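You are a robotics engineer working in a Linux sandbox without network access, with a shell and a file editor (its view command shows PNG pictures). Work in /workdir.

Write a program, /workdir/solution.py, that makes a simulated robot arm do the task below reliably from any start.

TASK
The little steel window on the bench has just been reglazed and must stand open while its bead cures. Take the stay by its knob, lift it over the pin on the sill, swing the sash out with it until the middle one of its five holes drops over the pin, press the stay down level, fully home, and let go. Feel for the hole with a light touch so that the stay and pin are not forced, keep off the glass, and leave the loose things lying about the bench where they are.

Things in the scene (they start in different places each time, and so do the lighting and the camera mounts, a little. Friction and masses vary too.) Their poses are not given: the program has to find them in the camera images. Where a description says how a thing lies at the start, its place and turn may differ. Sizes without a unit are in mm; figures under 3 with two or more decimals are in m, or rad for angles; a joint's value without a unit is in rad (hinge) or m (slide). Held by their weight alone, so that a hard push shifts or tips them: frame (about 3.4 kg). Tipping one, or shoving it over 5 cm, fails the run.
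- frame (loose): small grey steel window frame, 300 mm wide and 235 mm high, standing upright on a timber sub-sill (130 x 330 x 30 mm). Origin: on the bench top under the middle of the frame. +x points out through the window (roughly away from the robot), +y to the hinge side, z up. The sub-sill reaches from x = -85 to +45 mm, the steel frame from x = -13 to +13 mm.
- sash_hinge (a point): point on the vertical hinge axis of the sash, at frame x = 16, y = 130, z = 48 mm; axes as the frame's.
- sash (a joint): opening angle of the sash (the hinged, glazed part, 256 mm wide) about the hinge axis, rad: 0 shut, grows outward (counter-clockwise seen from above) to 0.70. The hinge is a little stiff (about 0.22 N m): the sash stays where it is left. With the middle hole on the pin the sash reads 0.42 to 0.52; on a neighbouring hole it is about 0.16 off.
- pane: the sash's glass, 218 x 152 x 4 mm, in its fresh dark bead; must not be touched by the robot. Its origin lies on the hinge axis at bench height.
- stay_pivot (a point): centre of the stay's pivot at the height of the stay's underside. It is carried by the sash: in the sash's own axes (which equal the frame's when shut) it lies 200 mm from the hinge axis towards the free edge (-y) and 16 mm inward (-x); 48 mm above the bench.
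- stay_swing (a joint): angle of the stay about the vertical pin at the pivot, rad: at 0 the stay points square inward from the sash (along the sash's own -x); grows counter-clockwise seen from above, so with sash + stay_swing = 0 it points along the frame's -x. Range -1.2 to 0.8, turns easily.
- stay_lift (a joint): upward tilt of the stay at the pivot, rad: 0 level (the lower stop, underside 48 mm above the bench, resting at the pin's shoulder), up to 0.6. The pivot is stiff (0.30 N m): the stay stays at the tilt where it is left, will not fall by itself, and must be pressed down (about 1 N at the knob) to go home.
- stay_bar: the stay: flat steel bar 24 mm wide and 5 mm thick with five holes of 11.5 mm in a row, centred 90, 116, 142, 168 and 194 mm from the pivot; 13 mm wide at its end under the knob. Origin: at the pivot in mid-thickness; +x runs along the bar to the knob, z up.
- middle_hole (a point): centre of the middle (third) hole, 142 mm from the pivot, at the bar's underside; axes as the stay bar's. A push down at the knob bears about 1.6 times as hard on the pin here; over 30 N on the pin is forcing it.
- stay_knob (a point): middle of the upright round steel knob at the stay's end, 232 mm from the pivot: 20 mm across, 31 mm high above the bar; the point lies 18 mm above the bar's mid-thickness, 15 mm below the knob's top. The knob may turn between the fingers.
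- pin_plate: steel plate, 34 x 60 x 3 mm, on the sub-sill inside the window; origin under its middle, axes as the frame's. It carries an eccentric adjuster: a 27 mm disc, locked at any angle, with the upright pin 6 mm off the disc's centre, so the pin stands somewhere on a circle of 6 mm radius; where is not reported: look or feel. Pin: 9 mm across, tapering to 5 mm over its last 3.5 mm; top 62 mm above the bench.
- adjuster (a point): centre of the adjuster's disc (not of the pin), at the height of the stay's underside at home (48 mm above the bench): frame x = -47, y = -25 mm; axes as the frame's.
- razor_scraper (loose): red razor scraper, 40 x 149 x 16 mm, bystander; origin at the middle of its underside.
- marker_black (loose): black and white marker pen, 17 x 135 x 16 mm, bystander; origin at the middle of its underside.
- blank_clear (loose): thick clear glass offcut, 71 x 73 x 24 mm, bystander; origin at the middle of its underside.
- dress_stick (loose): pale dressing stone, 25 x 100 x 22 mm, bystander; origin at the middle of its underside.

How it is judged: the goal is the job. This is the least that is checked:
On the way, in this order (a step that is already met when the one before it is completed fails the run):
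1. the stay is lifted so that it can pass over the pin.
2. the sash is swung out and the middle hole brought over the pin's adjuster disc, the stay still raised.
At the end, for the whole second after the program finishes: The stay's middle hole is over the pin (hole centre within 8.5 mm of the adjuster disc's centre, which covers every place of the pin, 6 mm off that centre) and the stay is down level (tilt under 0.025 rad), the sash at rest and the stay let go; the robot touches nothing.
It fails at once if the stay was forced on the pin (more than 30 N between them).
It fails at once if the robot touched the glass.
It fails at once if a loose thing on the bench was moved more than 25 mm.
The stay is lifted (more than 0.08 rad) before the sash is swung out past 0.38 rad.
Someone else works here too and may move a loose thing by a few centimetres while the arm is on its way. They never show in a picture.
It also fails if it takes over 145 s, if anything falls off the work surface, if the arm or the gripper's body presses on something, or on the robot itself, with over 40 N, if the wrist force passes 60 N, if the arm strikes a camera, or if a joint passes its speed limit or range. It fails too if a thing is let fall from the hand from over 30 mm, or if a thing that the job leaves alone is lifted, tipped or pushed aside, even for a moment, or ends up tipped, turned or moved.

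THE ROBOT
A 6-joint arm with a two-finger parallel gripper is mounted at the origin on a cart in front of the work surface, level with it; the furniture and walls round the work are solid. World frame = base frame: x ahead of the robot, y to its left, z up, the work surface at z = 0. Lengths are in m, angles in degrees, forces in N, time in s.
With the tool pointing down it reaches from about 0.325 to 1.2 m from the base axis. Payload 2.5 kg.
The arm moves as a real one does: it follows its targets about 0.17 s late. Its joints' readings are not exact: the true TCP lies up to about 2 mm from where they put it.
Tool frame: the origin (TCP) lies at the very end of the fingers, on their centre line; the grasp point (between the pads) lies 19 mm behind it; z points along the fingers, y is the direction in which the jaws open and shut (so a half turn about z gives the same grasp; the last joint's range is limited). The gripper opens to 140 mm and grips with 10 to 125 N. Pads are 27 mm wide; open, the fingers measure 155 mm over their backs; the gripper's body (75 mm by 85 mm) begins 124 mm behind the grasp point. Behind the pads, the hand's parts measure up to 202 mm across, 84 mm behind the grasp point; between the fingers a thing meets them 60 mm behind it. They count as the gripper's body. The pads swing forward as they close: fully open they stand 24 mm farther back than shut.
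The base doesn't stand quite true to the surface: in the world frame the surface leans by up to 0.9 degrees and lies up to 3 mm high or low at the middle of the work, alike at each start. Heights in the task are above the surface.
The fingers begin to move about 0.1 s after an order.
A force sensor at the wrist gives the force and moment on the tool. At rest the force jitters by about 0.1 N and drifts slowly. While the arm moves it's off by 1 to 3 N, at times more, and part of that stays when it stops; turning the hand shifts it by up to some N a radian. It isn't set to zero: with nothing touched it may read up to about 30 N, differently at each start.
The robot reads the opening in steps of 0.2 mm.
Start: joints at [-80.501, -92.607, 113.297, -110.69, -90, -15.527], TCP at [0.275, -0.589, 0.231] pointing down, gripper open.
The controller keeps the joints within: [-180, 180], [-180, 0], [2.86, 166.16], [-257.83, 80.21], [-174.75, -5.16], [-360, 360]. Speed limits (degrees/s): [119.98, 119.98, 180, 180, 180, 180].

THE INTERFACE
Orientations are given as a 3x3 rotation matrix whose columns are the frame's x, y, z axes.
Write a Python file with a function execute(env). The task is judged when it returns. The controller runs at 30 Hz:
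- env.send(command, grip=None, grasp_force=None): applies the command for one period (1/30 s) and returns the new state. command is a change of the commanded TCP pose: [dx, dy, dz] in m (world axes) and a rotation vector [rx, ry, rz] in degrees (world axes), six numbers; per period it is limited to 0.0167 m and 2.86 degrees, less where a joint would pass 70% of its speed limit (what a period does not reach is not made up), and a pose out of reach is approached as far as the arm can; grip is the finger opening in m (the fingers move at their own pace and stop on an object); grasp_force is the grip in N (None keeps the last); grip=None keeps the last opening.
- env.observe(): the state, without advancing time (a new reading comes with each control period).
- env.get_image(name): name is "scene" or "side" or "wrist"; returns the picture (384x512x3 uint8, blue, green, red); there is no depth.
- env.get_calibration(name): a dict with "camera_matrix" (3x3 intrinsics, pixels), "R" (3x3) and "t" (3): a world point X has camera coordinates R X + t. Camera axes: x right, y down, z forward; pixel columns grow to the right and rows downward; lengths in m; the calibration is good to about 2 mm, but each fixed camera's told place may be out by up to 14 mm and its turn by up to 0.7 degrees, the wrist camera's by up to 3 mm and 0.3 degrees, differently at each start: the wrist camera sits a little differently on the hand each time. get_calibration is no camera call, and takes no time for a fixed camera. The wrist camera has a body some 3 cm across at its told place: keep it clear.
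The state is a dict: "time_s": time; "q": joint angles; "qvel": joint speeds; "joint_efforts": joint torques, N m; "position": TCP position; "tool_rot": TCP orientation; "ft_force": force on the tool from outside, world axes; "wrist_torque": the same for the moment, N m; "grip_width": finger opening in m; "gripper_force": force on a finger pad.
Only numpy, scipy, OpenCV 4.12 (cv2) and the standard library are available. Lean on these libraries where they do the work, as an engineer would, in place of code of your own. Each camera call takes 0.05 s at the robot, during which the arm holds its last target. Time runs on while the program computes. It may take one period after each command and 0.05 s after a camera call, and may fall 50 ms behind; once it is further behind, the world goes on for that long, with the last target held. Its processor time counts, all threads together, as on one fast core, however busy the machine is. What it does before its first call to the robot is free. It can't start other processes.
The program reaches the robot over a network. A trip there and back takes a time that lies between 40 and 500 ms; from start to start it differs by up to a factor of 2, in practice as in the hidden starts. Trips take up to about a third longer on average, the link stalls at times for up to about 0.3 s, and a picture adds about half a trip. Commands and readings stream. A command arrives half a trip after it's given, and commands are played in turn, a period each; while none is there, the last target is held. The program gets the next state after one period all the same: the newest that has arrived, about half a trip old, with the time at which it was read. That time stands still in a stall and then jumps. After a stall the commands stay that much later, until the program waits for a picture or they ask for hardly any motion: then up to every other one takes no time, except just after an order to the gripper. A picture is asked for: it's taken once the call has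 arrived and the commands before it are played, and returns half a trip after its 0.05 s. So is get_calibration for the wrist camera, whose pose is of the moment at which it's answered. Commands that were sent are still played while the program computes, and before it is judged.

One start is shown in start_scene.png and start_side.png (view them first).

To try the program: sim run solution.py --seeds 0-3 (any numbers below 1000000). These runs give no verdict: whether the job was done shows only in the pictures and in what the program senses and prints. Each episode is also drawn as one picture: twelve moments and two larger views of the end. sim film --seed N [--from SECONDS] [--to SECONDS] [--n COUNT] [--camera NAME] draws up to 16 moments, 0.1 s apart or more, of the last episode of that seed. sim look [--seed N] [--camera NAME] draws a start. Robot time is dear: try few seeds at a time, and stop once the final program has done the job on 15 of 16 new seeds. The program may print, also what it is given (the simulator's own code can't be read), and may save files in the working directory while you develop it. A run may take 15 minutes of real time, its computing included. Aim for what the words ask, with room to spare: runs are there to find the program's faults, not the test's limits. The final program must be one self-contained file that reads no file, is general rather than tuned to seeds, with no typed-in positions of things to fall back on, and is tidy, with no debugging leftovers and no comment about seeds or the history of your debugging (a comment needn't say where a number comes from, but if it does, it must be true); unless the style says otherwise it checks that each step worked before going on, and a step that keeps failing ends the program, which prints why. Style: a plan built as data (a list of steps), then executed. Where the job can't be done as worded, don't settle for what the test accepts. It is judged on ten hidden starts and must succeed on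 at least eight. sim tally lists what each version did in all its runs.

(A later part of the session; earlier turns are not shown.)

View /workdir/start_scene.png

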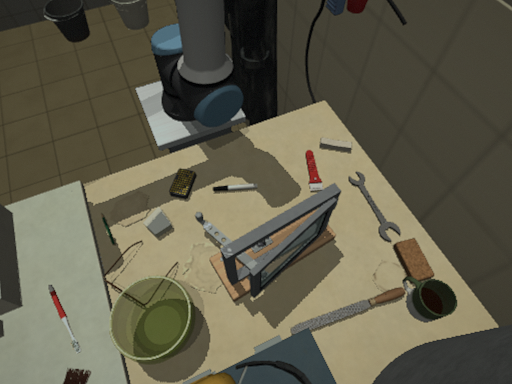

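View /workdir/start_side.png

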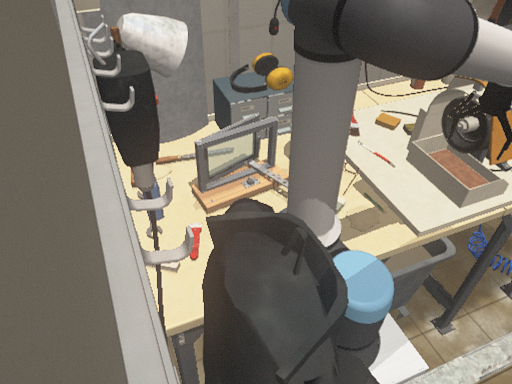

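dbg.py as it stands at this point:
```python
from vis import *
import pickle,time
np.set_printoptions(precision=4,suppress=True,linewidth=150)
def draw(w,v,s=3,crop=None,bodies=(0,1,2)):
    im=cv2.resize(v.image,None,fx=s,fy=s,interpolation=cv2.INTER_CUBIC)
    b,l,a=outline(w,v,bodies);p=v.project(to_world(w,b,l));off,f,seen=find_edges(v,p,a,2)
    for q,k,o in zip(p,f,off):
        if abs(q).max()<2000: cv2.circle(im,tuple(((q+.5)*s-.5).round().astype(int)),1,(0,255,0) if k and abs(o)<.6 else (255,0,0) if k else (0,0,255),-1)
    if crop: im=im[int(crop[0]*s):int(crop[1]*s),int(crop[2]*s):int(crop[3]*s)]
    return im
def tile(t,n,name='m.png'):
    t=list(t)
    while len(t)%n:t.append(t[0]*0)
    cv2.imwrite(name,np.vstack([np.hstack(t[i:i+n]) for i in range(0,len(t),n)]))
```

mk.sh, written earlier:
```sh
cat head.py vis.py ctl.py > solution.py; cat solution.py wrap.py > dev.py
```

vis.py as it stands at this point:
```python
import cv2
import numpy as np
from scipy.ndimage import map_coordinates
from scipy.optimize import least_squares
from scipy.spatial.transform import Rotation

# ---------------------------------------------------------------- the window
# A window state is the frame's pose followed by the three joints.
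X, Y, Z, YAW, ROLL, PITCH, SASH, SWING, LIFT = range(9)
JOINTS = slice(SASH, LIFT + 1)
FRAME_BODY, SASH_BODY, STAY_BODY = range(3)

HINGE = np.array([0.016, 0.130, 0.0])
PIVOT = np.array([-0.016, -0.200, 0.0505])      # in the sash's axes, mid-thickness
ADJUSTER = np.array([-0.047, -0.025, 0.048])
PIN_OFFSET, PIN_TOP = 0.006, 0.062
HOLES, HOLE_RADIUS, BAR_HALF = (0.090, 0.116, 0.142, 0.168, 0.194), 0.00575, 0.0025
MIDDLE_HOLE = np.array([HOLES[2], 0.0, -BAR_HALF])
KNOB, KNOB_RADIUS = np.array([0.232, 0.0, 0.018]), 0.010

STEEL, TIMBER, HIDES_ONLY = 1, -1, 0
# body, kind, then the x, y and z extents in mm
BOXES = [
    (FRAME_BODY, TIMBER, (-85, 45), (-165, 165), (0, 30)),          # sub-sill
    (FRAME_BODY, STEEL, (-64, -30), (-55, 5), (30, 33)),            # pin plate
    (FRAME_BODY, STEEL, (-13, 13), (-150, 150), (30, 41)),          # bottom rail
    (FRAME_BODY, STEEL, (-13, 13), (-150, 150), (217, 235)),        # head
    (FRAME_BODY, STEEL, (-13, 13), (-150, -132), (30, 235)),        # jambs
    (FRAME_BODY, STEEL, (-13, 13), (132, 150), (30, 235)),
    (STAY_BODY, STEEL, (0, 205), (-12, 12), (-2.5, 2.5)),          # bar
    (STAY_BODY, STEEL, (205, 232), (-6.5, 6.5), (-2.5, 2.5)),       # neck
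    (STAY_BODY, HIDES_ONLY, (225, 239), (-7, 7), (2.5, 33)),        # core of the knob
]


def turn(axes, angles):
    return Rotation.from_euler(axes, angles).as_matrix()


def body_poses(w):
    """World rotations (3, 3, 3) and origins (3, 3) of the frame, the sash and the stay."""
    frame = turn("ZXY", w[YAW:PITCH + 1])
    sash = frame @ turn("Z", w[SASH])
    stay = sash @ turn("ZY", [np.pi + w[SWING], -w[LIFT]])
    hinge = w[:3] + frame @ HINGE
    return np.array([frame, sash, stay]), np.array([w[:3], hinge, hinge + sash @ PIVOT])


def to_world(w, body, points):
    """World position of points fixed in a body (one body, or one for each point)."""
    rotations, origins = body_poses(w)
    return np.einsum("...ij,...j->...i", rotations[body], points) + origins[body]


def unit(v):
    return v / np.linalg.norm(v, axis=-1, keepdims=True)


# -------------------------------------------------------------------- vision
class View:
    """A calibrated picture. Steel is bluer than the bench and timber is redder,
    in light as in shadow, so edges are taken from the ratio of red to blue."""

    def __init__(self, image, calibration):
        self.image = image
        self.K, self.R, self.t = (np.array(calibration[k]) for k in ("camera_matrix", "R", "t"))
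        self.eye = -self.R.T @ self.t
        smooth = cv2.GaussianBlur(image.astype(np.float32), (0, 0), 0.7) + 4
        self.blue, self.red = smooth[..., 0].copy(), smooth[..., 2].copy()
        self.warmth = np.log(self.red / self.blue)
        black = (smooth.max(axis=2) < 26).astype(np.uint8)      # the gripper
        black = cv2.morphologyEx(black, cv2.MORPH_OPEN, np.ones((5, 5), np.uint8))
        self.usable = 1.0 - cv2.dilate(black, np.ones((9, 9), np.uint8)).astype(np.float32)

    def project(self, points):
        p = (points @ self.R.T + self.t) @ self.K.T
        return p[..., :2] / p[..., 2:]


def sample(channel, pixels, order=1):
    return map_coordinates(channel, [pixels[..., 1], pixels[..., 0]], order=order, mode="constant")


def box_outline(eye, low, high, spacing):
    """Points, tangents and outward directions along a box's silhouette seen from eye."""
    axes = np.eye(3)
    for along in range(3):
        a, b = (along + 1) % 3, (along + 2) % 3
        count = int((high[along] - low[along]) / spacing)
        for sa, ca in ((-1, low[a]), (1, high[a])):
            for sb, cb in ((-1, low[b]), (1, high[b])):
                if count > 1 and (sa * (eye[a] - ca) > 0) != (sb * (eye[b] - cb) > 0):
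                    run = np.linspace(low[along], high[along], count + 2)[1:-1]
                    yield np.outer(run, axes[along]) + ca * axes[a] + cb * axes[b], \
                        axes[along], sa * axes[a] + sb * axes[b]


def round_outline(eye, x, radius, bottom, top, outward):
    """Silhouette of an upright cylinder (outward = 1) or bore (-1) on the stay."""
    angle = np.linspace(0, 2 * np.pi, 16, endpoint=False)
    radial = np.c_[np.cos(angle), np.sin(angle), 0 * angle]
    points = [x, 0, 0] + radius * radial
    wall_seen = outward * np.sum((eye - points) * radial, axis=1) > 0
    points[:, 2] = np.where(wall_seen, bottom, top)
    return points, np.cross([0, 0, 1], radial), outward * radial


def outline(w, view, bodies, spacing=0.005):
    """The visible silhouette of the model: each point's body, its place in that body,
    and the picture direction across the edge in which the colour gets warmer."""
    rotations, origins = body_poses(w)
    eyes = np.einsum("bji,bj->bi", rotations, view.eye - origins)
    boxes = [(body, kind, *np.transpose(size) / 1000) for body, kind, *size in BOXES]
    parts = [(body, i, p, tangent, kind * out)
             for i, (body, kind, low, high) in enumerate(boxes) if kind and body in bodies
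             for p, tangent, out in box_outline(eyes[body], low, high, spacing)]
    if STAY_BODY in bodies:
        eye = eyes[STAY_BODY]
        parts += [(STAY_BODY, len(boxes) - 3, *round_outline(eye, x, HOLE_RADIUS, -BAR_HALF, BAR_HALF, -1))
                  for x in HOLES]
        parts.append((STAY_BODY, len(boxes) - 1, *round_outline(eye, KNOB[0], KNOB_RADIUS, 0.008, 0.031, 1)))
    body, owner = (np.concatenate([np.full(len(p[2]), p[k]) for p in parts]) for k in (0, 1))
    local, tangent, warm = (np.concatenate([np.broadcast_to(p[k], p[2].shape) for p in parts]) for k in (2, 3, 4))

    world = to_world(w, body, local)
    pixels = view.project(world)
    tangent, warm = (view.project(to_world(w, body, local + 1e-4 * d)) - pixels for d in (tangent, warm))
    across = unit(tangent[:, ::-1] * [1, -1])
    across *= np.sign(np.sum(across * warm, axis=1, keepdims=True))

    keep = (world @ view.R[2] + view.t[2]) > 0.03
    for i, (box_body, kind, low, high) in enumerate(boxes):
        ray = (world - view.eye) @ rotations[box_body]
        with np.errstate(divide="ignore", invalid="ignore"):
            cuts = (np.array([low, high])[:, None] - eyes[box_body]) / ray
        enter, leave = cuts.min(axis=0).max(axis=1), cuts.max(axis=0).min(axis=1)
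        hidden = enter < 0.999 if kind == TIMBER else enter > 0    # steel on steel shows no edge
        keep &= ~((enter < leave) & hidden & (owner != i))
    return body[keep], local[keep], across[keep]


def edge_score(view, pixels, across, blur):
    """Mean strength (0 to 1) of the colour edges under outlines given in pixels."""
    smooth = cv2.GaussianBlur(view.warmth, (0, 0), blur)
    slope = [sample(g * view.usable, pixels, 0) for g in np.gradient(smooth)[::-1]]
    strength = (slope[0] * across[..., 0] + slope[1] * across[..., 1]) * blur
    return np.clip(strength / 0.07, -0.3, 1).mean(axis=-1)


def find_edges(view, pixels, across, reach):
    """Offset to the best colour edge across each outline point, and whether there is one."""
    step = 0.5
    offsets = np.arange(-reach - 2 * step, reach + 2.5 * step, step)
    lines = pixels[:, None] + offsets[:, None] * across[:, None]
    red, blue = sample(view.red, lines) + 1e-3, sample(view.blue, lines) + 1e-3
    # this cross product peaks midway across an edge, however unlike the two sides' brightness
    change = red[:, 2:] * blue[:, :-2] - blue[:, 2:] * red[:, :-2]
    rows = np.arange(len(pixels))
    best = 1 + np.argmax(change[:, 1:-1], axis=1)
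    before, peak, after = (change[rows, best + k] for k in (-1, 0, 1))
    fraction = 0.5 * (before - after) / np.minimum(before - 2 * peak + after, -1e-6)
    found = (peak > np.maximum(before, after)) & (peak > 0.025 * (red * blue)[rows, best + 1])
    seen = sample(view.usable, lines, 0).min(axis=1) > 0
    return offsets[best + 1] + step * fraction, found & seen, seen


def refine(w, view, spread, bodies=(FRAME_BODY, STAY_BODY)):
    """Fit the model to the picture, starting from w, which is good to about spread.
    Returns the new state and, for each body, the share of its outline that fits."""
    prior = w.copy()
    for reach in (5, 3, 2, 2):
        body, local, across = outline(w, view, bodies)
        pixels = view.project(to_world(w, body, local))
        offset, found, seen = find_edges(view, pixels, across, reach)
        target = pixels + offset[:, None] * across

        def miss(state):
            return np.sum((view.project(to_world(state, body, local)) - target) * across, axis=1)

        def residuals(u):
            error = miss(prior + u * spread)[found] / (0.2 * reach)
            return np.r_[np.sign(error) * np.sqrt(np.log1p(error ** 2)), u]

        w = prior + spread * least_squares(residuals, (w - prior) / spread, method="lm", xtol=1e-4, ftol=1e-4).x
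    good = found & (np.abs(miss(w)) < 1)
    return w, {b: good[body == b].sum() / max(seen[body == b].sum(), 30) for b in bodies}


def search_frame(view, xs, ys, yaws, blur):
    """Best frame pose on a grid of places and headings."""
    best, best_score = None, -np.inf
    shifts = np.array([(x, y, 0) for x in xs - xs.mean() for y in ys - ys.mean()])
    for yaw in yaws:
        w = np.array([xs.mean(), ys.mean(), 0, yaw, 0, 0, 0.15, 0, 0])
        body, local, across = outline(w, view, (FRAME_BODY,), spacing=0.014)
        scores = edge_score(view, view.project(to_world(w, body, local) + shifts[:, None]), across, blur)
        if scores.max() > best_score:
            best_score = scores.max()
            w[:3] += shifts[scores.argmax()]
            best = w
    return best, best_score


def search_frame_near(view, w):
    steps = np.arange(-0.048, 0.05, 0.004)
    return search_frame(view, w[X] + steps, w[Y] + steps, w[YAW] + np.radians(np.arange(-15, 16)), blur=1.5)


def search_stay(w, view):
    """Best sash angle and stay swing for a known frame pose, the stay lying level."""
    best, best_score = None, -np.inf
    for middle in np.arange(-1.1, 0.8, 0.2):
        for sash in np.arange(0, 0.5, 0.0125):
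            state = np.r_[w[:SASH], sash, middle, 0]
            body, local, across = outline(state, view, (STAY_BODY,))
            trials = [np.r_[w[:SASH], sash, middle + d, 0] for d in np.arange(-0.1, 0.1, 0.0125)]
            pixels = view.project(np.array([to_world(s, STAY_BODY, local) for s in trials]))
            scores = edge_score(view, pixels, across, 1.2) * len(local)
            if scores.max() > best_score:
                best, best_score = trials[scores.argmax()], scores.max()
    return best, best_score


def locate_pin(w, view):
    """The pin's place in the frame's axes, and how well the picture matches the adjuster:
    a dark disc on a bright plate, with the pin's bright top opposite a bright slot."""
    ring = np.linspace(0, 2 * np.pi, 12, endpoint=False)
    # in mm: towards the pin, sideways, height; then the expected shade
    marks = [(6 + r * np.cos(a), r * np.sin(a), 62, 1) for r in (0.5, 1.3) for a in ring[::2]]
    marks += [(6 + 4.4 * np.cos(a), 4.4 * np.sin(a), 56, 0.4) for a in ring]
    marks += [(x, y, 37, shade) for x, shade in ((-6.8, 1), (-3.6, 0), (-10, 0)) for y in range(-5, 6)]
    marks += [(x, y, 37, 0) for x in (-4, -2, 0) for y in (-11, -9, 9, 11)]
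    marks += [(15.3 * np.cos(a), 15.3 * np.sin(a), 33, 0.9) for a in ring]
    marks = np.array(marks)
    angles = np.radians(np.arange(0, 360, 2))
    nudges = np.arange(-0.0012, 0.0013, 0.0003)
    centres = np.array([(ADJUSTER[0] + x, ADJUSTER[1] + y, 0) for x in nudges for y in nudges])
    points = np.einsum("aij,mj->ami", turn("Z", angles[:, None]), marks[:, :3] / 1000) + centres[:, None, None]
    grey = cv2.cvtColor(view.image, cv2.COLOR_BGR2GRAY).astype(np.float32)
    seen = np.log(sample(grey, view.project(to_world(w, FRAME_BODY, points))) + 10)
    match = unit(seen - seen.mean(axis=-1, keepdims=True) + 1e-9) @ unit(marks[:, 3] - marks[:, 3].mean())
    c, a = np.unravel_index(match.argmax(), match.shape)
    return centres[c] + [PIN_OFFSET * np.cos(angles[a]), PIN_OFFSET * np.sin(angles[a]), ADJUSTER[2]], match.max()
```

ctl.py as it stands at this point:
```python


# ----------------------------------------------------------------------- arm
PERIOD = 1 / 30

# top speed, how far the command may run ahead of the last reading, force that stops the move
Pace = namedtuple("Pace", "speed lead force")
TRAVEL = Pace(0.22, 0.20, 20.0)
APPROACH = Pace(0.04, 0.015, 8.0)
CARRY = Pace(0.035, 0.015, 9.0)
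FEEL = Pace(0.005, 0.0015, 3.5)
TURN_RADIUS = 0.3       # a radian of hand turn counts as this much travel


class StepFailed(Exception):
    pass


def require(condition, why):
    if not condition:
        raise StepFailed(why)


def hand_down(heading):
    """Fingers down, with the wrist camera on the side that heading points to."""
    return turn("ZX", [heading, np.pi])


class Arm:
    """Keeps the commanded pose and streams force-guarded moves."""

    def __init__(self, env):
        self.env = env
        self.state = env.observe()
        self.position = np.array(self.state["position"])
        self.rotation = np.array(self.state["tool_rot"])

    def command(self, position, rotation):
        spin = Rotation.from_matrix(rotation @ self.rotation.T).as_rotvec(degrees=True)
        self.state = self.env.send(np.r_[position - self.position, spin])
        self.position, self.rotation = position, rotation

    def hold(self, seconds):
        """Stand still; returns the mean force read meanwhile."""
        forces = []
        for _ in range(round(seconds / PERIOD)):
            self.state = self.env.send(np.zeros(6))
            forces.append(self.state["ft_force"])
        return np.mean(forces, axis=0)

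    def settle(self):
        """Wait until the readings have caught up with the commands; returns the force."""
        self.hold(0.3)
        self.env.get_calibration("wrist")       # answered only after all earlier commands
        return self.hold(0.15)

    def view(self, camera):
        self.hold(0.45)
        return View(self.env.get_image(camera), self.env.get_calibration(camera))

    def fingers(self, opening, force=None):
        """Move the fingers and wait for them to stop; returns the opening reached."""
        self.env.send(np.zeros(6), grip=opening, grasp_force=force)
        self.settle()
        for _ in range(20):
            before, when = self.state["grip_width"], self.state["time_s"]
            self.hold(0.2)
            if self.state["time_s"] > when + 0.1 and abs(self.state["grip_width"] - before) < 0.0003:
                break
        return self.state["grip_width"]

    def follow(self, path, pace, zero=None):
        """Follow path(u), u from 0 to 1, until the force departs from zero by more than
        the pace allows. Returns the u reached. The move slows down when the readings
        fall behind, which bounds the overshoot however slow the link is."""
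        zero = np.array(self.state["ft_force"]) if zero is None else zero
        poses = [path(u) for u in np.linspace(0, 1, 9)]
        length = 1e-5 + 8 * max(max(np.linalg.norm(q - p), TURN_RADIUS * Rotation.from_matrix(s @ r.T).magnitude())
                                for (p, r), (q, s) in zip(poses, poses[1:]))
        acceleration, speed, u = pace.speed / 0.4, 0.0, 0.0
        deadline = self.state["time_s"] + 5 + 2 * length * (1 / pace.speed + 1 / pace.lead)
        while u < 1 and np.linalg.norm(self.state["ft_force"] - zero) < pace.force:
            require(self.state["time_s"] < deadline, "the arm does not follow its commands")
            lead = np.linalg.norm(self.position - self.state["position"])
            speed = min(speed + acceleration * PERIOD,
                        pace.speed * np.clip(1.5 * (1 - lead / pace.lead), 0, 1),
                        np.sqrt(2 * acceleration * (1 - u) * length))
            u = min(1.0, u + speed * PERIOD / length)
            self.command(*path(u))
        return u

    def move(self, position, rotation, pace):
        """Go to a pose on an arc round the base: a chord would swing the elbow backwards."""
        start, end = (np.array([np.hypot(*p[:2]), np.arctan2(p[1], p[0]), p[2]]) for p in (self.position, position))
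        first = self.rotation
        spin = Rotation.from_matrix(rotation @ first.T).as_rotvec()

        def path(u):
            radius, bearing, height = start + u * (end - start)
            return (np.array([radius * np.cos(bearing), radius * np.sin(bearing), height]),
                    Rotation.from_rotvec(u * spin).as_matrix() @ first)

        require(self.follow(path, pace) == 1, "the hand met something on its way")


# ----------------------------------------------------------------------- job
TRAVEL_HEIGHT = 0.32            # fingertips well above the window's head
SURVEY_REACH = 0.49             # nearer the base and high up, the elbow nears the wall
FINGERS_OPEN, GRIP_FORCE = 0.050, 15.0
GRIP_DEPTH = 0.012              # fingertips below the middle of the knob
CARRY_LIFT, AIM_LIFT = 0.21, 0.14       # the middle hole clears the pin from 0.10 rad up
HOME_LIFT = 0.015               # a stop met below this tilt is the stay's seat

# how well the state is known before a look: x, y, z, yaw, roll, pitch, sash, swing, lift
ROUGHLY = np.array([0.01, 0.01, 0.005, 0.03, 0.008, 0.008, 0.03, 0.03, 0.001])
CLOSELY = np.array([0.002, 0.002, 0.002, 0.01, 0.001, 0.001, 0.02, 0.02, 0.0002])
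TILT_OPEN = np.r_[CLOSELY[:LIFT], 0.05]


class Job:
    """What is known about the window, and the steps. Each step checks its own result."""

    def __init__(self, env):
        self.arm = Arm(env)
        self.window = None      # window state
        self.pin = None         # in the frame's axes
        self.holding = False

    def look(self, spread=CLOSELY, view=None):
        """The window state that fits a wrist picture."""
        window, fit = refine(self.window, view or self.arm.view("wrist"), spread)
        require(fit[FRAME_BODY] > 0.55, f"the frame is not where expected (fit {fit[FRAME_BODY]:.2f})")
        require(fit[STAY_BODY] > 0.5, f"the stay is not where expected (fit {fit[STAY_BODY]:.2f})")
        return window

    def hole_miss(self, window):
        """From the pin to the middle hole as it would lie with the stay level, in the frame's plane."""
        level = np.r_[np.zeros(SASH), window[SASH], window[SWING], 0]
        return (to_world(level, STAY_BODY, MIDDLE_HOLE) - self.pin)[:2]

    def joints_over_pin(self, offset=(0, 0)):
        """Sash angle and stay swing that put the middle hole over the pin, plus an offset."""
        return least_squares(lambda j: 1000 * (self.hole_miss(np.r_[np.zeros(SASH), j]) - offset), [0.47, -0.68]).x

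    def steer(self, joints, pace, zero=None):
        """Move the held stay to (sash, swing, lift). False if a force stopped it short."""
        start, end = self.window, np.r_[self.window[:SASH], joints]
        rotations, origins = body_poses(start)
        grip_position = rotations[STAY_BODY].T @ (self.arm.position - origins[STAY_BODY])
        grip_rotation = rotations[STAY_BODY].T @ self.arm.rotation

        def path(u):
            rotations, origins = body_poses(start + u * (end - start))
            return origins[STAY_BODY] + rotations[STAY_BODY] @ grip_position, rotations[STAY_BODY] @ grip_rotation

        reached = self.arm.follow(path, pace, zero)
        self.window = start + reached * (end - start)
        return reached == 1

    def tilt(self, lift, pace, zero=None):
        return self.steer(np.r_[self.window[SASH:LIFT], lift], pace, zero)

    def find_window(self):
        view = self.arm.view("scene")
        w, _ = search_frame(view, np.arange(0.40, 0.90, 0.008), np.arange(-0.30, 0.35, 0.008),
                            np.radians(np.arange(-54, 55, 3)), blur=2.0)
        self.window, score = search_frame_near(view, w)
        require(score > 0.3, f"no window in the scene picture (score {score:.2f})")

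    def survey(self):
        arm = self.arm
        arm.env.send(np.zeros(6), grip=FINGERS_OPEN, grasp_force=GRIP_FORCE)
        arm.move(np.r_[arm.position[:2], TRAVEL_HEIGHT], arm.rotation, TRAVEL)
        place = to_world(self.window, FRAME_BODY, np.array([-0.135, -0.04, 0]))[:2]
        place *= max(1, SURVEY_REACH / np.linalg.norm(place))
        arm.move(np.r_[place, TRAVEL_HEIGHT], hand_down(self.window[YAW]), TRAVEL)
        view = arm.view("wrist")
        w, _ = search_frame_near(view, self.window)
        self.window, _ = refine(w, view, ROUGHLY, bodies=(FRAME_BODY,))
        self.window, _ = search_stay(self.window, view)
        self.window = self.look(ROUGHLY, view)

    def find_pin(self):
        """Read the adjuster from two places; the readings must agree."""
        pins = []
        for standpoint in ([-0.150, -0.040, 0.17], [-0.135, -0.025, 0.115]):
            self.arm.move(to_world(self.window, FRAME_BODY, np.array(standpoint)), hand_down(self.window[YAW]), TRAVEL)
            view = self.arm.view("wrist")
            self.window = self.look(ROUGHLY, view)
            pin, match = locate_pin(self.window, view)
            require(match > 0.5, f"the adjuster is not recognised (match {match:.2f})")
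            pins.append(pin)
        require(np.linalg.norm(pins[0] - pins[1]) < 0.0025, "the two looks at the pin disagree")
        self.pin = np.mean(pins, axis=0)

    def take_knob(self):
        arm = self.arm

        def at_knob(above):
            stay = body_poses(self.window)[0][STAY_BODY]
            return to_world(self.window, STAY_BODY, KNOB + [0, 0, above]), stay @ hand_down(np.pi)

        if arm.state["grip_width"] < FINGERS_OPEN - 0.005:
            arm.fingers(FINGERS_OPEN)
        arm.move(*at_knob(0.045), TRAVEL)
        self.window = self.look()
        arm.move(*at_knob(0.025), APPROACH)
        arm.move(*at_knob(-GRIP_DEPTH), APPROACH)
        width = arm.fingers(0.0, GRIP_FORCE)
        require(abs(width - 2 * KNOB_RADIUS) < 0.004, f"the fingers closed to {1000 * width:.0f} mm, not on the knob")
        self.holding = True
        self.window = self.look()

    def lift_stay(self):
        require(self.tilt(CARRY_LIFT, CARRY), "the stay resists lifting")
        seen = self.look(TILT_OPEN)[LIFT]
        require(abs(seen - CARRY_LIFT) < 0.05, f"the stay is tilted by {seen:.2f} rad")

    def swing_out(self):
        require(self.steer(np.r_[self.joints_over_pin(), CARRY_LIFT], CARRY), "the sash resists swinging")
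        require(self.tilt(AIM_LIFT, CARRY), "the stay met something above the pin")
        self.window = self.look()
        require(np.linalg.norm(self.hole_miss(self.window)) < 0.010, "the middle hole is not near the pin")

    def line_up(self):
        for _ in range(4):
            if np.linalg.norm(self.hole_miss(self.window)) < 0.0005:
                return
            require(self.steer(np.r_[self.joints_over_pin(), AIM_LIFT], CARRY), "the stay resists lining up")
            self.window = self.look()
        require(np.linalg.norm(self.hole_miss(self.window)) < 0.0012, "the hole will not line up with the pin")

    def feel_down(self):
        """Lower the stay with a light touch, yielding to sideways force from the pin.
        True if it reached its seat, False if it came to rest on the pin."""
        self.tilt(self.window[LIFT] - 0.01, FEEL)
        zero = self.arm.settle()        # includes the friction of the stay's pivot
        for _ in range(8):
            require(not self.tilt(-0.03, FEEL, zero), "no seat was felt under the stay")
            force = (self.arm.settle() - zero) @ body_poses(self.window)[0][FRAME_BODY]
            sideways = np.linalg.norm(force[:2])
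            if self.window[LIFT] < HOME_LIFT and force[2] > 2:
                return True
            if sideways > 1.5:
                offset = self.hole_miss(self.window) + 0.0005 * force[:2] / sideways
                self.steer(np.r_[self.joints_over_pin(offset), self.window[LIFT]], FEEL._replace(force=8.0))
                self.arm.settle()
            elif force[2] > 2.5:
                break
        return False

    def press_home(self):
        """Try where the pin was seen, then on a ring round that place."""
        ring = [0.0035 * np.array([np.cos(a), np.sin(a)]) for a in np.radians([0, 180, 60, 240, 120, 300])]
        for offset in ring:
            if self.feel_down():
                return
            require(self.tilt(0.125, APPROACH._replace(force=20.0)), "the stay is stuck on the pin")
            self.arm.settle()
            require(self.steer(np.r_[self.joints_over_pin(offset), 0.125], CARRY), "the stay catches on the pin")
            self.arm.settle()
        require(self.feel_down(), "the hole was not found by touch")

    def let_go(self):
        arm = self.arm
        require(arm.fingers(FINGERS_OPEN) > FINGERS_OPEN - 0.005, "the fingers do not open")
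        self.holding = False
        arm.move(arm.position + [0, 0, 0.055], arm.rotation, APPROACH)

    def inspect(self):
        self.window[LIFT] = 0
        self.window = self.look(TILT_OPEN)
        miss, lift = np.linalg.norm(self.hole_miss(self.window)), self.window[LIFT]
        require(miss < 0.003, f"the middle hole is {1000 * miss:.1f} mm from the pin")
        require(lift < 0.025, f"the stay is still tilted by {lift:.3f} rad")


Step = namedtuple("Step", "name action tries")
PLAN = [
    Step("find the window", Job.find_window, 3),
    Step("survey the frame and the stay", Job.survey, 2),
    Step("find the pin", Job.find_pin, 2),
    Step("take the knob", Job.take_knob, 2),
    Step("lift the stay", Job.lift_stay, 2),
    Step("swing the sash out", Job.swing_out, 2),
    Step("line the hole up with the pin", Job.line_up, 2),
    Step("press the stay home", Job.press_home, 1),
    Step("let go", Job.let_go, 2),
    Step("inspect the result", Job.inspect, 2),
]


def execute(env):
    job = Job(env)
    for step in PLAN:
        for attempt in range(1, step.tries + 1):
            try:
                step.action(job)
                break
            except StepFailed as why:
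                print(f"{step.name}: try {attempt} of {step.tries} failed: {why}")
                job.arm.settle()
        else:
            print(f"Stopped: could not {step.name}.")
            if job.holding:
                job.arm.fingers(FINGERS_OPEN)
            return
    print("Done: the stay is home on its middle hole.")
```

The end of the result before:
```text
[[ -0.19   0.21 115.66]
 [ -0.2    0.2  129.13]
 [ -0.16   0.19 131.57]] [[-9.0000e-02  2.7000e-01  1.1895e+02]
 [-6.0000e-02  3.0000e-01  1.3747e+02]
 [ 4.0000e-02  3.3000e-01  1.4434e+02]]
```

```bash
cd /workdir; sim run dev.py --seeds 0-1
```

```text
seed 0: ran (74.01 s, 5.63 s of it while the program computed)
  peaks (forces smoothed over 0.04 s; joint_speed as a share of its limit): {'wrist_N': 2.91, 'joint_speed': 0.3}
  printed:
    trip 0.19
       0.6 find the windo [0.628  0.008  0.     0.0698 0.15   0.     0.    ] [] 
       9.9 survey the fra [ 0.6394  0.0071 -0.0053  0.0761  0.1912  0.1858  0.    ] [[0.86, 0.0], [0.89, 0.93, 0.0]] 
      16.3 find the pin   [ 0.6385  0.0053 -0.0033  0.0782  0.1913  0.1814  0.0003] [[0.8, 0.87, 0.0], ('pin', [-42.3, -21.0], 0.97), [0.8, 0.86, 0.0], ('pin', [-42.1, -20.6], 0.98)] 
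      24.3 take the knob  [0.6379 0.005  0.     0.0791 0.1913 0.1828 0.0003] [[0.95, 0.93, 0.0], [0.91, 0.89, 0.0]] 
      29.1 lift the stay  [0.6379 0.005  0.     0.0791 0.1913 0.1828 0.21  ] [[0.99, 0.89, 0.202]] 
      42.0 swing the sash [ 0.6386  0.0061 -0.0037  0.0768  0.4821 -0.7159  0.14  ] [[0.89, 0.76, 0.14]] [-1.4 -0.9]
      43.6 line the hole  [ 0.6386  0.0062 -0.0037  0.0768  0.4891 -0.7257  0.14  ] [[0.9, 0.81, 0.14]] [0. 0.]
      69.1 press the stay [ 0.6386  0.0062 -0.0037  0.0768  0.4891 -0.7257 -0.03  ] [] [0. 0.]
    press the stay home: try 1 of 1 failed: no seat was felt under the stay
    Stopped: could not press the stay home.
    /workdir/d/r_53223.pkl
seed 1: ran (86.91 s, 5.58 s of it while the program computed)
  peaks (forces smoothed over 0.04 s; joint_speed as a share of its limit): {'wrist_N': 3.36, 'joint_speed': 0.22}
  printed:
    trip 0.26
       0.7 find the windo [0.572  0.148  0.     0.5411 0.15   0.     0.    ] [] 
      11.0 survey the fra [ 0.5609  0.1525 -0.0048  0.5573  0.1213  0.0599  0.0001] [[0.79, 0.0], [0.8, 0.86, 0.0]] 
      18.6 find the pin   [ 0.5604  0.1512 -0.006   0.558   0.1214  0.0583  0.0004] [[0.71, 0.82, 0.0], ('pin', [-50.5, -19.6], 0.95), [0.73, 0.8, 0.0], ('pin', [-50.5, -19.3], 0.97)] 
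      28.5 take the knob  [ 0.5578  0.15   -0.0037  0.5579  0.1305  0.0411  0.0004] [[0.72, 0.89, 0.0], [0.75, 0.85, 0.0]] 
      34.0 lift the stay  [ 0.5578  0.15   -0.0037  0.5579  0.1305  0.0411  0.21  ] [[0.93, 0.86, 0.178]] 
      46.9 swing the sash [ 0.5608  0.1523 -0.006   0.5575  0.4152 -0.6951  0.14  ] [[0.84, 0.8, 0.14]] [-4.  -0.8]
      49.1 line the hole  [ 0.5608  0.1523 -0.0061  0.5578  0.437  -0.7113  0.14  ] [[0.87, 0.8, 0.14]] [-0.1 -0.1]
      80.8 press the stay [ 0.5608  0.1523 -0.0061  0.5578  0.437  -0.7113 -0.03  ] [] [-0.1 -0.1]
    press the stay home: try 1 of 1 failed: no seat was felt under the stay
    Stopped: could not press the stay home.
    /workdir/d/r_30268.pkl
seed 0 drawn, picture: /workdir/pics/film_5_0.png
seed 1 drawn, picture: /workdir/pics/film_5_1.png
2 run
```

```bash
cd /workdir; python3 -c "import matplotlib" ; cat > pl.py <<'E'
from dbg import *
import sys
def plot(L,a=4):
    g=np.array(L['log']);i0=L['marks'][2][1];g=g[i0:];W,H=1500,420
    im=np.full((H,W,3),255,np.uint8);t=g[:,0];x=((t-t[0])/(t[-1]-t[0])*(W-1)).astype(int)
    for k in range(-6,11,2): cv2.line(im,(0,260-k*24),(W,260-k*24),(225,)*3);cv2.putText(im,str(k),(0,260-k*24),0,.4,(0,0,0))
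    for k,c in enumerate([(0,0,255),(0,160,0),(255,0,0)]):
        cv2.polylines(im,[np.c_[x,260-24*(g[:,7+k]-g[0,7+k])].astype(np.int32)],0,c)
    cv2.polylines(im,[np.c_[x,410-3000*(g[:,6]-.04)].astype(np.int32)],0,(0,0,0))
    for n,i in L['marks'][3:]:
        j=min(i-i0,len(x))-1;cv2.line(im,(x[j],0),(x[j],H),(150,150,150));cv2.putText(im,n[:6]+' %.0f'%t[j],(x[j]-80,12),0,.4,(0,0,0))
    return im
if __name__=='__main__':
  T=[];P=[]
  for n in sys.argv[1:]:
    L=pickle.load(open(f'd/r_{n}.pkl','rb'));P.append(plot(L))
    for v in [L['views'][5]]+L['views'][-1:]: T.append(draw(v[4],View(v[0],v[1]),2.5,(0,250,130,400),(0,2)))
    T.append(cv2.resize(L['end'][0][0][:250,130:400],None,fx=2.5,fy=2.5,interpolation=cv2.INTER_CUBIC))
  tile(P,1,'z.png');tile(T,3)
E
python3 pl.py 53223 30268
```

View /workdir/z.png

View /workdir/m.png

```text
Traceback (most recent call last):
  File "<string>", line 1, in <module>
    import matplotlib
ModuleNotFoundError: No module named 'matplotlib'
```

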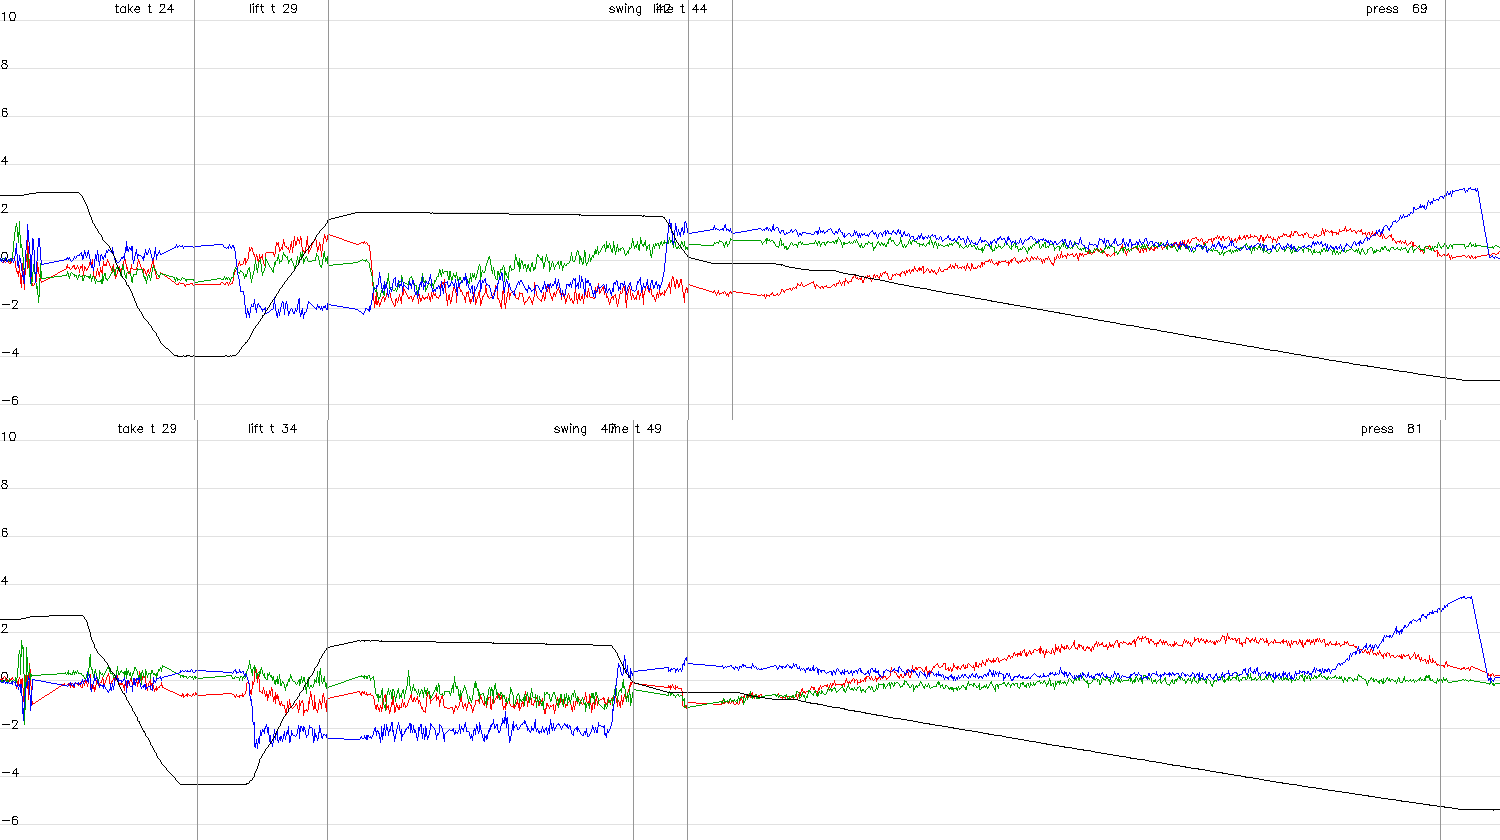

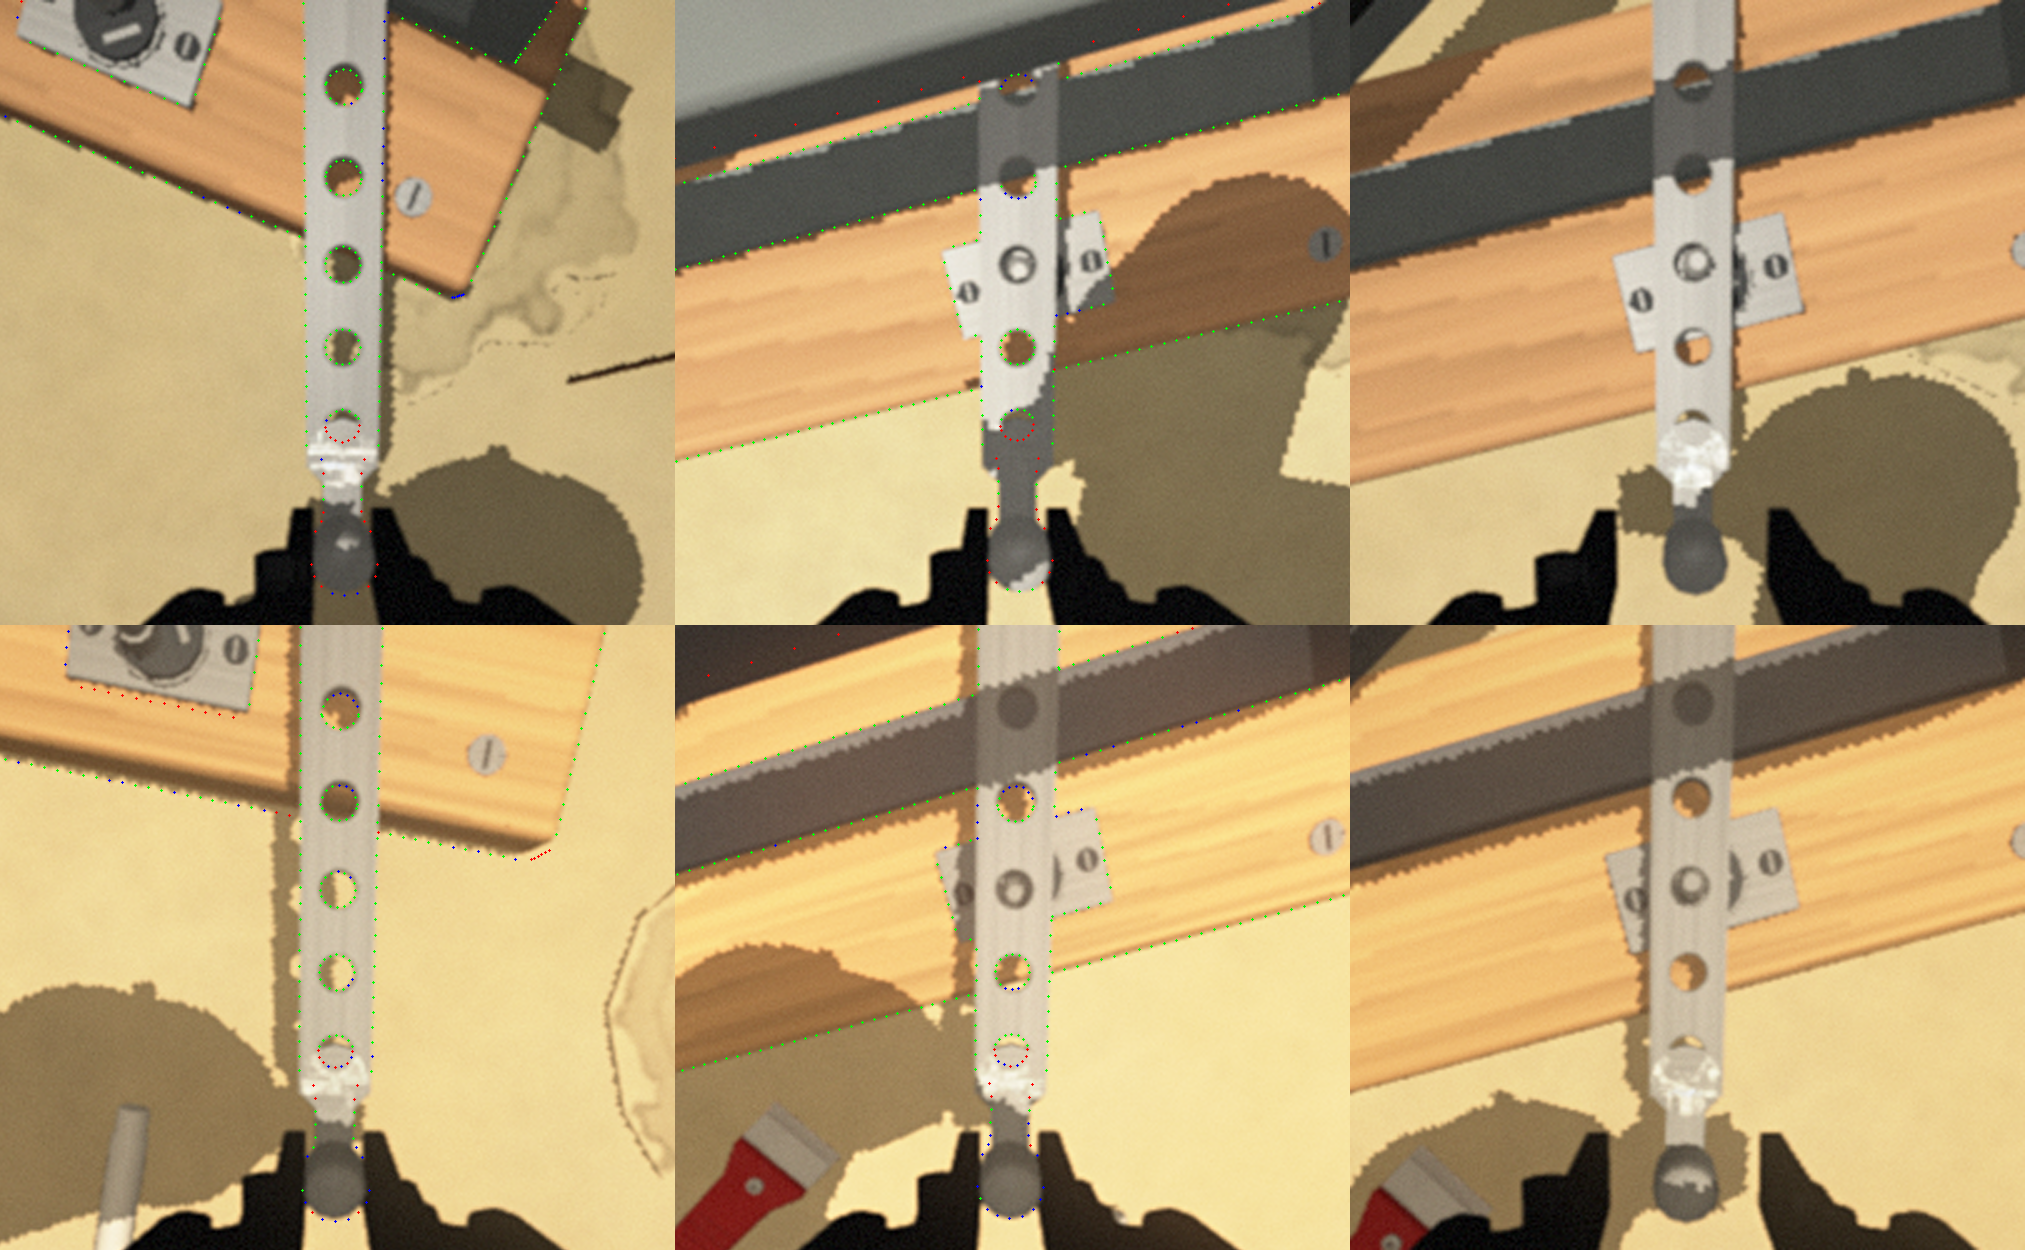

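```bash
cd /workdir; python3 - <<'E'
s=open('vis.py').read()
a=s.index("STEEL, TIMBER");b=s.index("def turn")
s=s[:a]+'''STEEL, TIMBER = 1, -1       # whether the colour gets warmer or cooler on leaving the part
# body, material, weight in the fit, then the x, y and z extents in mm
BOXES = [
    (FRAME_BODY, TIMBER, 0.3, (-85, 45), (-165, 165), (0, 30)),     # sub-sill: shadows blur its edge
    (FRAME_BODY, STEEL, 3, (-64, -30), (-55, 5), (30, 33)),         # pin plate
    (FRAME_BODY, STEEL, 1, (-13, 13), (-150, 150), (30, 41)),       # bottom rail
    (FRAME_BODY, STEEL, 1, (-13, 13), (-150, 150), (217, 235)),     # head
    (FRAME_BODY, STEEL, 1, (-13, 13), (-150, -132), (30, 235)),     # jambs
    (FRAME_BODY, STEEL, 1, (-13, 13), (132, 150), (30, 235)),
    (STAY_BODY, STEEL, 1, (0, 208), (-12, 12), (-2.5, 2.5)),        # bar
    (STAY_BODY, STEEL, 1, (208, 232), (-6.5, 6.5), (-2.5, 2.5)),    # neck
    (STAY_BODY, STEEL, 0, (225, 239), (-7, 7), (2.5, 33)),          # core of the knob: only hides things
]
BAR_BOX, KNOB_BOX = 6, 8


'''+s[b:]
a=s.index("def outline(");b=s.index("    world = to_world(w, body, local)\n")
s=s[:a]+'''def outline(w, view, bodies, spacing=0.005):
    """The visible silhouette of the model: each point's body, its place in that body,
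    the picture direction across the edge in which the colour gets warmer, and its weight."""
    rotations, origins = body_poses(w)
    eyes = np.einsum("bji,bj->bi", rotations, view.eye - origins)
    boxes = [(body, material, weight, *np.transpose(size) / 1000) for body, material, weight, *size in BOXES]
    parts = [(body, i, weight, points, tangent, material * outward)
             for i, (body, material, weight, low, high) in enumerate(boxes) if weight and body in bodies
             for points, tangent, outward in box_outline(eyes[body], low, high, spacing)]
    if STAY_BODY in bodies:
        eye = eyes[STAY_BODY]
        parts += [(STAY_BODY, BAR_BOX, 1, *round_outline(eye, x, HOLE_RADIUS, -BAR_HALF, BAR_HALF, -1))
                  for x in HOLES[:4]]       # the fifth hole is seen only in part
        parts.append((STAY_BODY, KNOB_BOX, 0.3, *round_outline(eye, KNOB[0], KNOB_RADIUS, 0.008, 0.030, 1)))
    body, owner, weight = (np.concatenate([np.full(len(p[3]), p[k]) for p in parts]) for k in (0, 1, 2))
    local, tangent, warm = (np.concatenate([np.broadcast_to(p[k], p[3].shape) for p in parts]) for k in (3, 4, 5))

'''+s[b:]
s=s.replace("(box_body, kind, low, high)","(box_body, material, _, low, high)").replace("if kind == TIMBER","if material == TIMBER")
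s=s.replace("return body[keep], local[keep], across[keep]","return body[keep], local[keep], across[keep], weight[keep]")
s=s.replace("body, local, across = outline(w, view, bodies)","body, local, across, weight = outline(w, view, bodies)")
s=s.replace("np.sqrt(np.log1p(error ** 2))","np.sqrt(weight[found] * np.log1p(error ** 2))")
s=s.replace("body, local, across = outline(w, view, (FRAME","body, local, across, _ = outline(w, view, (FRAME").replace("body, local, across = outline(state","_, local, across, _ = outline(state")
open('vis.py','w').write(s)
s=open('dbg.py').read().replace("b,l,a=","b,l,a,_=");open('dbg.py','w').write(s)

s=open('ctl.py').read()
a=s.index("# top speed");b=s.index("TURN_RADIUS =")
s=s[:a]+'''# top speed; how far the command may run ahead of the last reading; the forces that stop the move
Pace = namedtuple("Pace", "speed lead sideways vertical")
TRAVEL = Pace(0.22, 0.20, 20.0, 20.0)
APPROACH = Pace(0.04, 0.020, 8.0, 8.0)
CARRY = Pace(0.035, 0.018, 9.0, 9.0)
FEEL = Pace(0.006, 0.0025, 4.5, 2.5)
PRESS = Pace(0.006, 0.0025, 8.0, 1.8)
'''+s[b:]
s=s.replace('''        while u < 1 and np.linalg.norm(self.state["ft_force"] - zero) < pace.force:
''','''        while u < 1:
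            force = self.state["ft_force"] - zero
            if np.hypot(*force[:2]) > pace.sideways or abs(force[2]) > pace.vertical:
                break
''')
s=s.replace('''HOME_LIFT = 0.015 ''','''ENTERED_LIFT = 0.03             # only with the pin in the hole does the stay get this low
HOME_LIFT = 0.010 ''')
s=s.replace("TILT_OPEN = np.r_[CLOSELY[:LIFT], 0.05]","STAY_ONLY = np.r_[np.full(SASH, 1e-5), CLOSELY[SASH:]]\nTILT_OPEN = np.r_[CLOSELY[:LIFT], 0.05]\nTILT_ONLY = np.r_[CLOSELY[:SASH], 1e-4, 1e-4, 0.05]")
s=s.replace('''        arm.move(*at_knob(0.045), TRAVEL)
        self.window = self.look()
        arm.move(*at_knob(0.025), APPROACH)
''','''        arm.move(*at_knob(0.045), TRAVEL)
        self.window = self.look()
''')
s=s.replace('''        self.holding = True
        self.window = self.look()
''','''        self.holding = True
        self.window = self.look(STAY_ONLY)      # closing the fingers may have nudged it
''')
a=s.index("    def feel_down");b=s.index("    def let_go")
s=s[:a]+'''    def feel_down(self):
        """Lower the stay with a light touch, yielding to sideways force from the pin.
        True if the pin entered the hole, False if the stay came to rest on it."""
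        self.tilt(self.window[LIFT] - 0.01, FEEL._replace(vertical=6.0))
        zero = self.arm.settle()        # includes the friction of the stay's pivot
        for _ in range(8):
            if self.tilt(ENTERED_LIFT, FEEL, zero):
                return True
            force = (self.arm.settle() - zero) @ body_poses(self.window)[0][FRAME_BODY]
            sideways = np.linalg.norm(force[:2])
            if sideways > 3.0:
                offset = self.hole_miss(self.window) + 0.0006 * force[:2] / sideways
                self.steer(np.r_[self.joints_over_pin(offset), self.window[LIFT]], CARRY)
                self.arm.settle()
            elif force[2] > 2.0:
                break
        return False

    def find_hole(self):
        """Try where the pin was seen, then on a ring round that place."""
        ring = [0.0035 * np.array([np.cos(a), np.sin(a)]) for a in np.radians([0, 180, 60, 240, 120, 300])]
        for offset in ring:
            if self.feel_down():
                return
            require(self.tilt(SEARCH_LIFT, CARRY._replace(vertical=15.0)), "the stay is stuck on the pin")
            require(self.steer(np.r_[self.joints_over_pin(offset), SEARCH_LIFT], CARRY), "the stay catches on the pin")
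            self.arm.settle()
        require(self.feel_down(), "the hole was not found by touch")

    def press_home(self):
        zero = self.arm.settle()
        require(not self.tilt(-0.05, PRESS, zero), "no seat was felt under the stay")
        push = (self.arm.settle() - zero)[2]
        require(self.window[LIFT] < HOME_LIFT and push > 1.0, "the stay stopped short of its seat")

'''+s[b:]
s=s.replace("CARRY_LIFT, AIM_LIFT = 0.21, 0.14       #","CARRY_LIFT, AIM_LIFT, SEARCH_LIFT = 0.21, 0.14, 0.13    #")
a=s.index("    def inspect");b=s.index("Step = named")
s=s[:a]+'''    def inspect(self):
        """From above, see where the hole lies; from one side, see the tilt."""
        self.window[LIFT] = 0
        self.window = self.look()
        miss = np.linalg.norm(self.hole_miss(self.window))
        require(miss < 0.003, f"the middle hole is {1000 * miss:.1f} mm from the pin")
        aside = to_world(self.window, FRAME_BODY, np.array([-0.150, 0.085, 0.115]))
        self.arm.move(aside, hand_down(self.window[YAW]), TRAVEL)
        lift = self.look(TILT_ONLY)[LIFT]
        require(lift < 0.025, f"the stay is still tilted by {lift:.3f} rad")


'''+s[b:]
s=s.replace('''    Step("press the stay home", Job.press_home, 1),''','''    Step("feel for the hole", Job.find_hole, 1),
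    Step("press the stay home", Job.press_home, 2),''')
open('ctl.py','w').write(s)
E
sh mk.sh
cat > inj.py <<'E'
_fp=Job.find_pin
def _bad(job):
    _fp(job); job.true=job.pin.copy(); job.pin=job.pin+np.array(OFF)*1e-3
def _ins(job):
    job.pin=job.true; Job.inspect(job)
PLAN[2]=_wrap(Step('find the pin',_bad,2));PLAN[-1]=_wrap(Step('inspect',_ins,2))
_st=Arm.settle
def _s(a):
    f=_st(a);_L['fit'].append((round(float(a.position[2])*1e3,1),(f-_L['log'][_L['marks'][2][1]][7:10]).round(1).tolist()) if len(_L['marks'])>6 else '');return f
Arm.settle=_s
E
(cat dev.py; echo "OFF=[0,2.6,0]"; cat inj.py) > devA.py; (cat dev.py; echo "OFF=[-3.5,-3.5,0]"; cat inj.py) > devB.py
sim run devA.py --seeds 2; sim run devB.py --seeds 3; sim run dev.py --seeds 5
```

```text
seed 2: ran (25.42 s, 5.42 s of it while the program computed)
  peaks (forces smoothed over 0.04 s; joint_speed as a share of its limit): {'wrist_N': 1.12, 'joint_speed': 0.14}; upsets: ['frame was moved 19 mm at 17.1 s']
  printed:
    trip 0.3
       0.8 find the windo [ 0.644   0.032   0.     -0.0698  0.15    0.      0.    ] [] 
      10.6 survey the fra [ 0.6472  0.0193 -0.0081 -0.0798  0.1619  0.1465  0.0001] [[0.83, 0.0], [0.82, 0.97, 0.0]] 
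      17.2 find the pin   [ 0.6467  0.0192 -0.0063 -0.0781  0.1625  0.1439  0.0003] [[0.67, 0.94, 0.0], ('pin', [-48.6, -31.0], 0.94), [0.1, 0.16, 0.0]] 
    find the pin: try 1 of 2 failed: the frame is not where expected (fit 0.10)
      20.3 find the pin   [ 0.6467  0.0192 -0.0063 -0.0781  0.1625  0.1439  0.0003] [[0.11, 0.16, 0.0]] 
    find the pin: try 2 of 2 failed: the frame is not where expected (fit 0.11)
    Stopped: could not find the pin.
    /workdir/d/r_79128.pkl
seed 2 drawn, picture: /workdir/pics/film_6_2.png
1 run
seed 3: ran (22.34 s, 5.92 s of it while the program computed)
  peaks (forces smoothed over 0.04 s; joint_speed as a share of its limit): {'wrist_N': 1.09, 'joint_speed': 0.14}; upsets: ['frame was moved 25 mm at 14.5 s']
  printed:
    trip 0.18
       0.7 find the windo [0.624 0.016 0.    0.192 0.15  0.    0.   ] [] 
      10.8 survey the fra [ 0.622   0.0167 -0.0077  0.1873  0.1985  0.0322  0.0001] [[0.76, 0.0], [0.75, 0.98, 0.0]] 
      14.9 find the pin   [ 0.622   0.0167 -0.0077  0.1873  0.1985  0.0322  0.0001] [[0.17, 0.09, 0.0]] 
    find the pin: try 1 of 2 failed: the frame is not where expected (fit 0.17)
      17.4 find the pin   [ 0.622   0.0167 -0.0077  0.1873  0.1985  0.0322  0.0001] [[0.15, 0.06, 0.0]] 
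    find the pin: try 2 of 2 failed: the frame is not where expected (fit 0.15)
    Stopped: could not find the pin.
    /workdir/d/r_30450.pkl
seed 3 drawn, picture: /workdir/pics/film_7_3.png
1 run
seed 5: ran (67.01 s, 6.35 s of it while the program computed)
  peaks (forces smoothed over 0.04 s; joint_speed as a share of its limit): {'wrist_N': 3.05, 'joint_speed': 0.24}
  printed:
    trip 0.35
       0.8 find the windo [ 0.648  -0.048   0.     -0.2967  0.15    0.      0.    ] [] 
      10.5 survey the fra [ 0.6477 -0.0464 -0.0073 -0.2992  0.0787  0.1425  0.0001] [[0.74, 0.0], [0.71, 0.99, 0.0]] 
      16.7 find the pin   [ 0.6464 -0.0463 -0.0038 -0.2954  0.0817  0.1326  0.0008] [[0.59, 0.96, 0.001], ('pin', [-53.3, -24.9], 0.99), [0.57, 0.96, 0.001], ('pin', [-53.0, -24.7], 0.98)] 
      23.9 take the knob  [ 0.6475 -0.0455 -0.0035 -0.2903  0.0753  0.1418  0.0008] [[0.97, 0.93, 0.001], [0.91, 0.89, 0.001]] 
      27.9 lift the stay  [ 0.6475 -0.0455 -0.0035 -0.2903  0.0753  0.1418  0.21  ] [[0.93, 0.92, 0.206]] 
      37.2 swing the sash [ 0.6463 -0.0465 -0.0043 -0.2911  0.4332 -0.678   0.14  ] [[0.76, 0.94, 0.14]] [0.8 1. ]
      38.9 line the hole  [ 0.6461 -0.0466 -0.0043 -0.291   0.431  -0.6713  0.14  ] [[0.75, 0.93, 0.14]] [0.2 0.2]
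      50.7 feel for the h [ 0.6461 -0.0466 -0.0043 -0.291   0.431  -0.6713  0.03  ] [] [0.2 0.2]
      57.4 press the stay [ 0.6461 -0.0466 -0.0043 -0.291   0.431  -0.6713 -0.021 ] [] [0.2 0.2]
      60.8 let go         [ 0.6461 -0.0466 -0.0043 -0.291   0.431  -0.6713 -0.021 ] [] [0.2 0.2]
      63.3 inspect the re [ 0.6462 -0.0465 -0.0044 -0.2931  0.4339 -0.6739  0.    ] [[0.61, 0.88, 0.0], [0.66, 0.94, -0.0]] [0.8 0.4]
    Done: the stay is home on its middle hole.
    /workdir/d/r_61396.pkl
seed 5 drawn, picture: /workdir/pics/film_8_5.png
1 run
```

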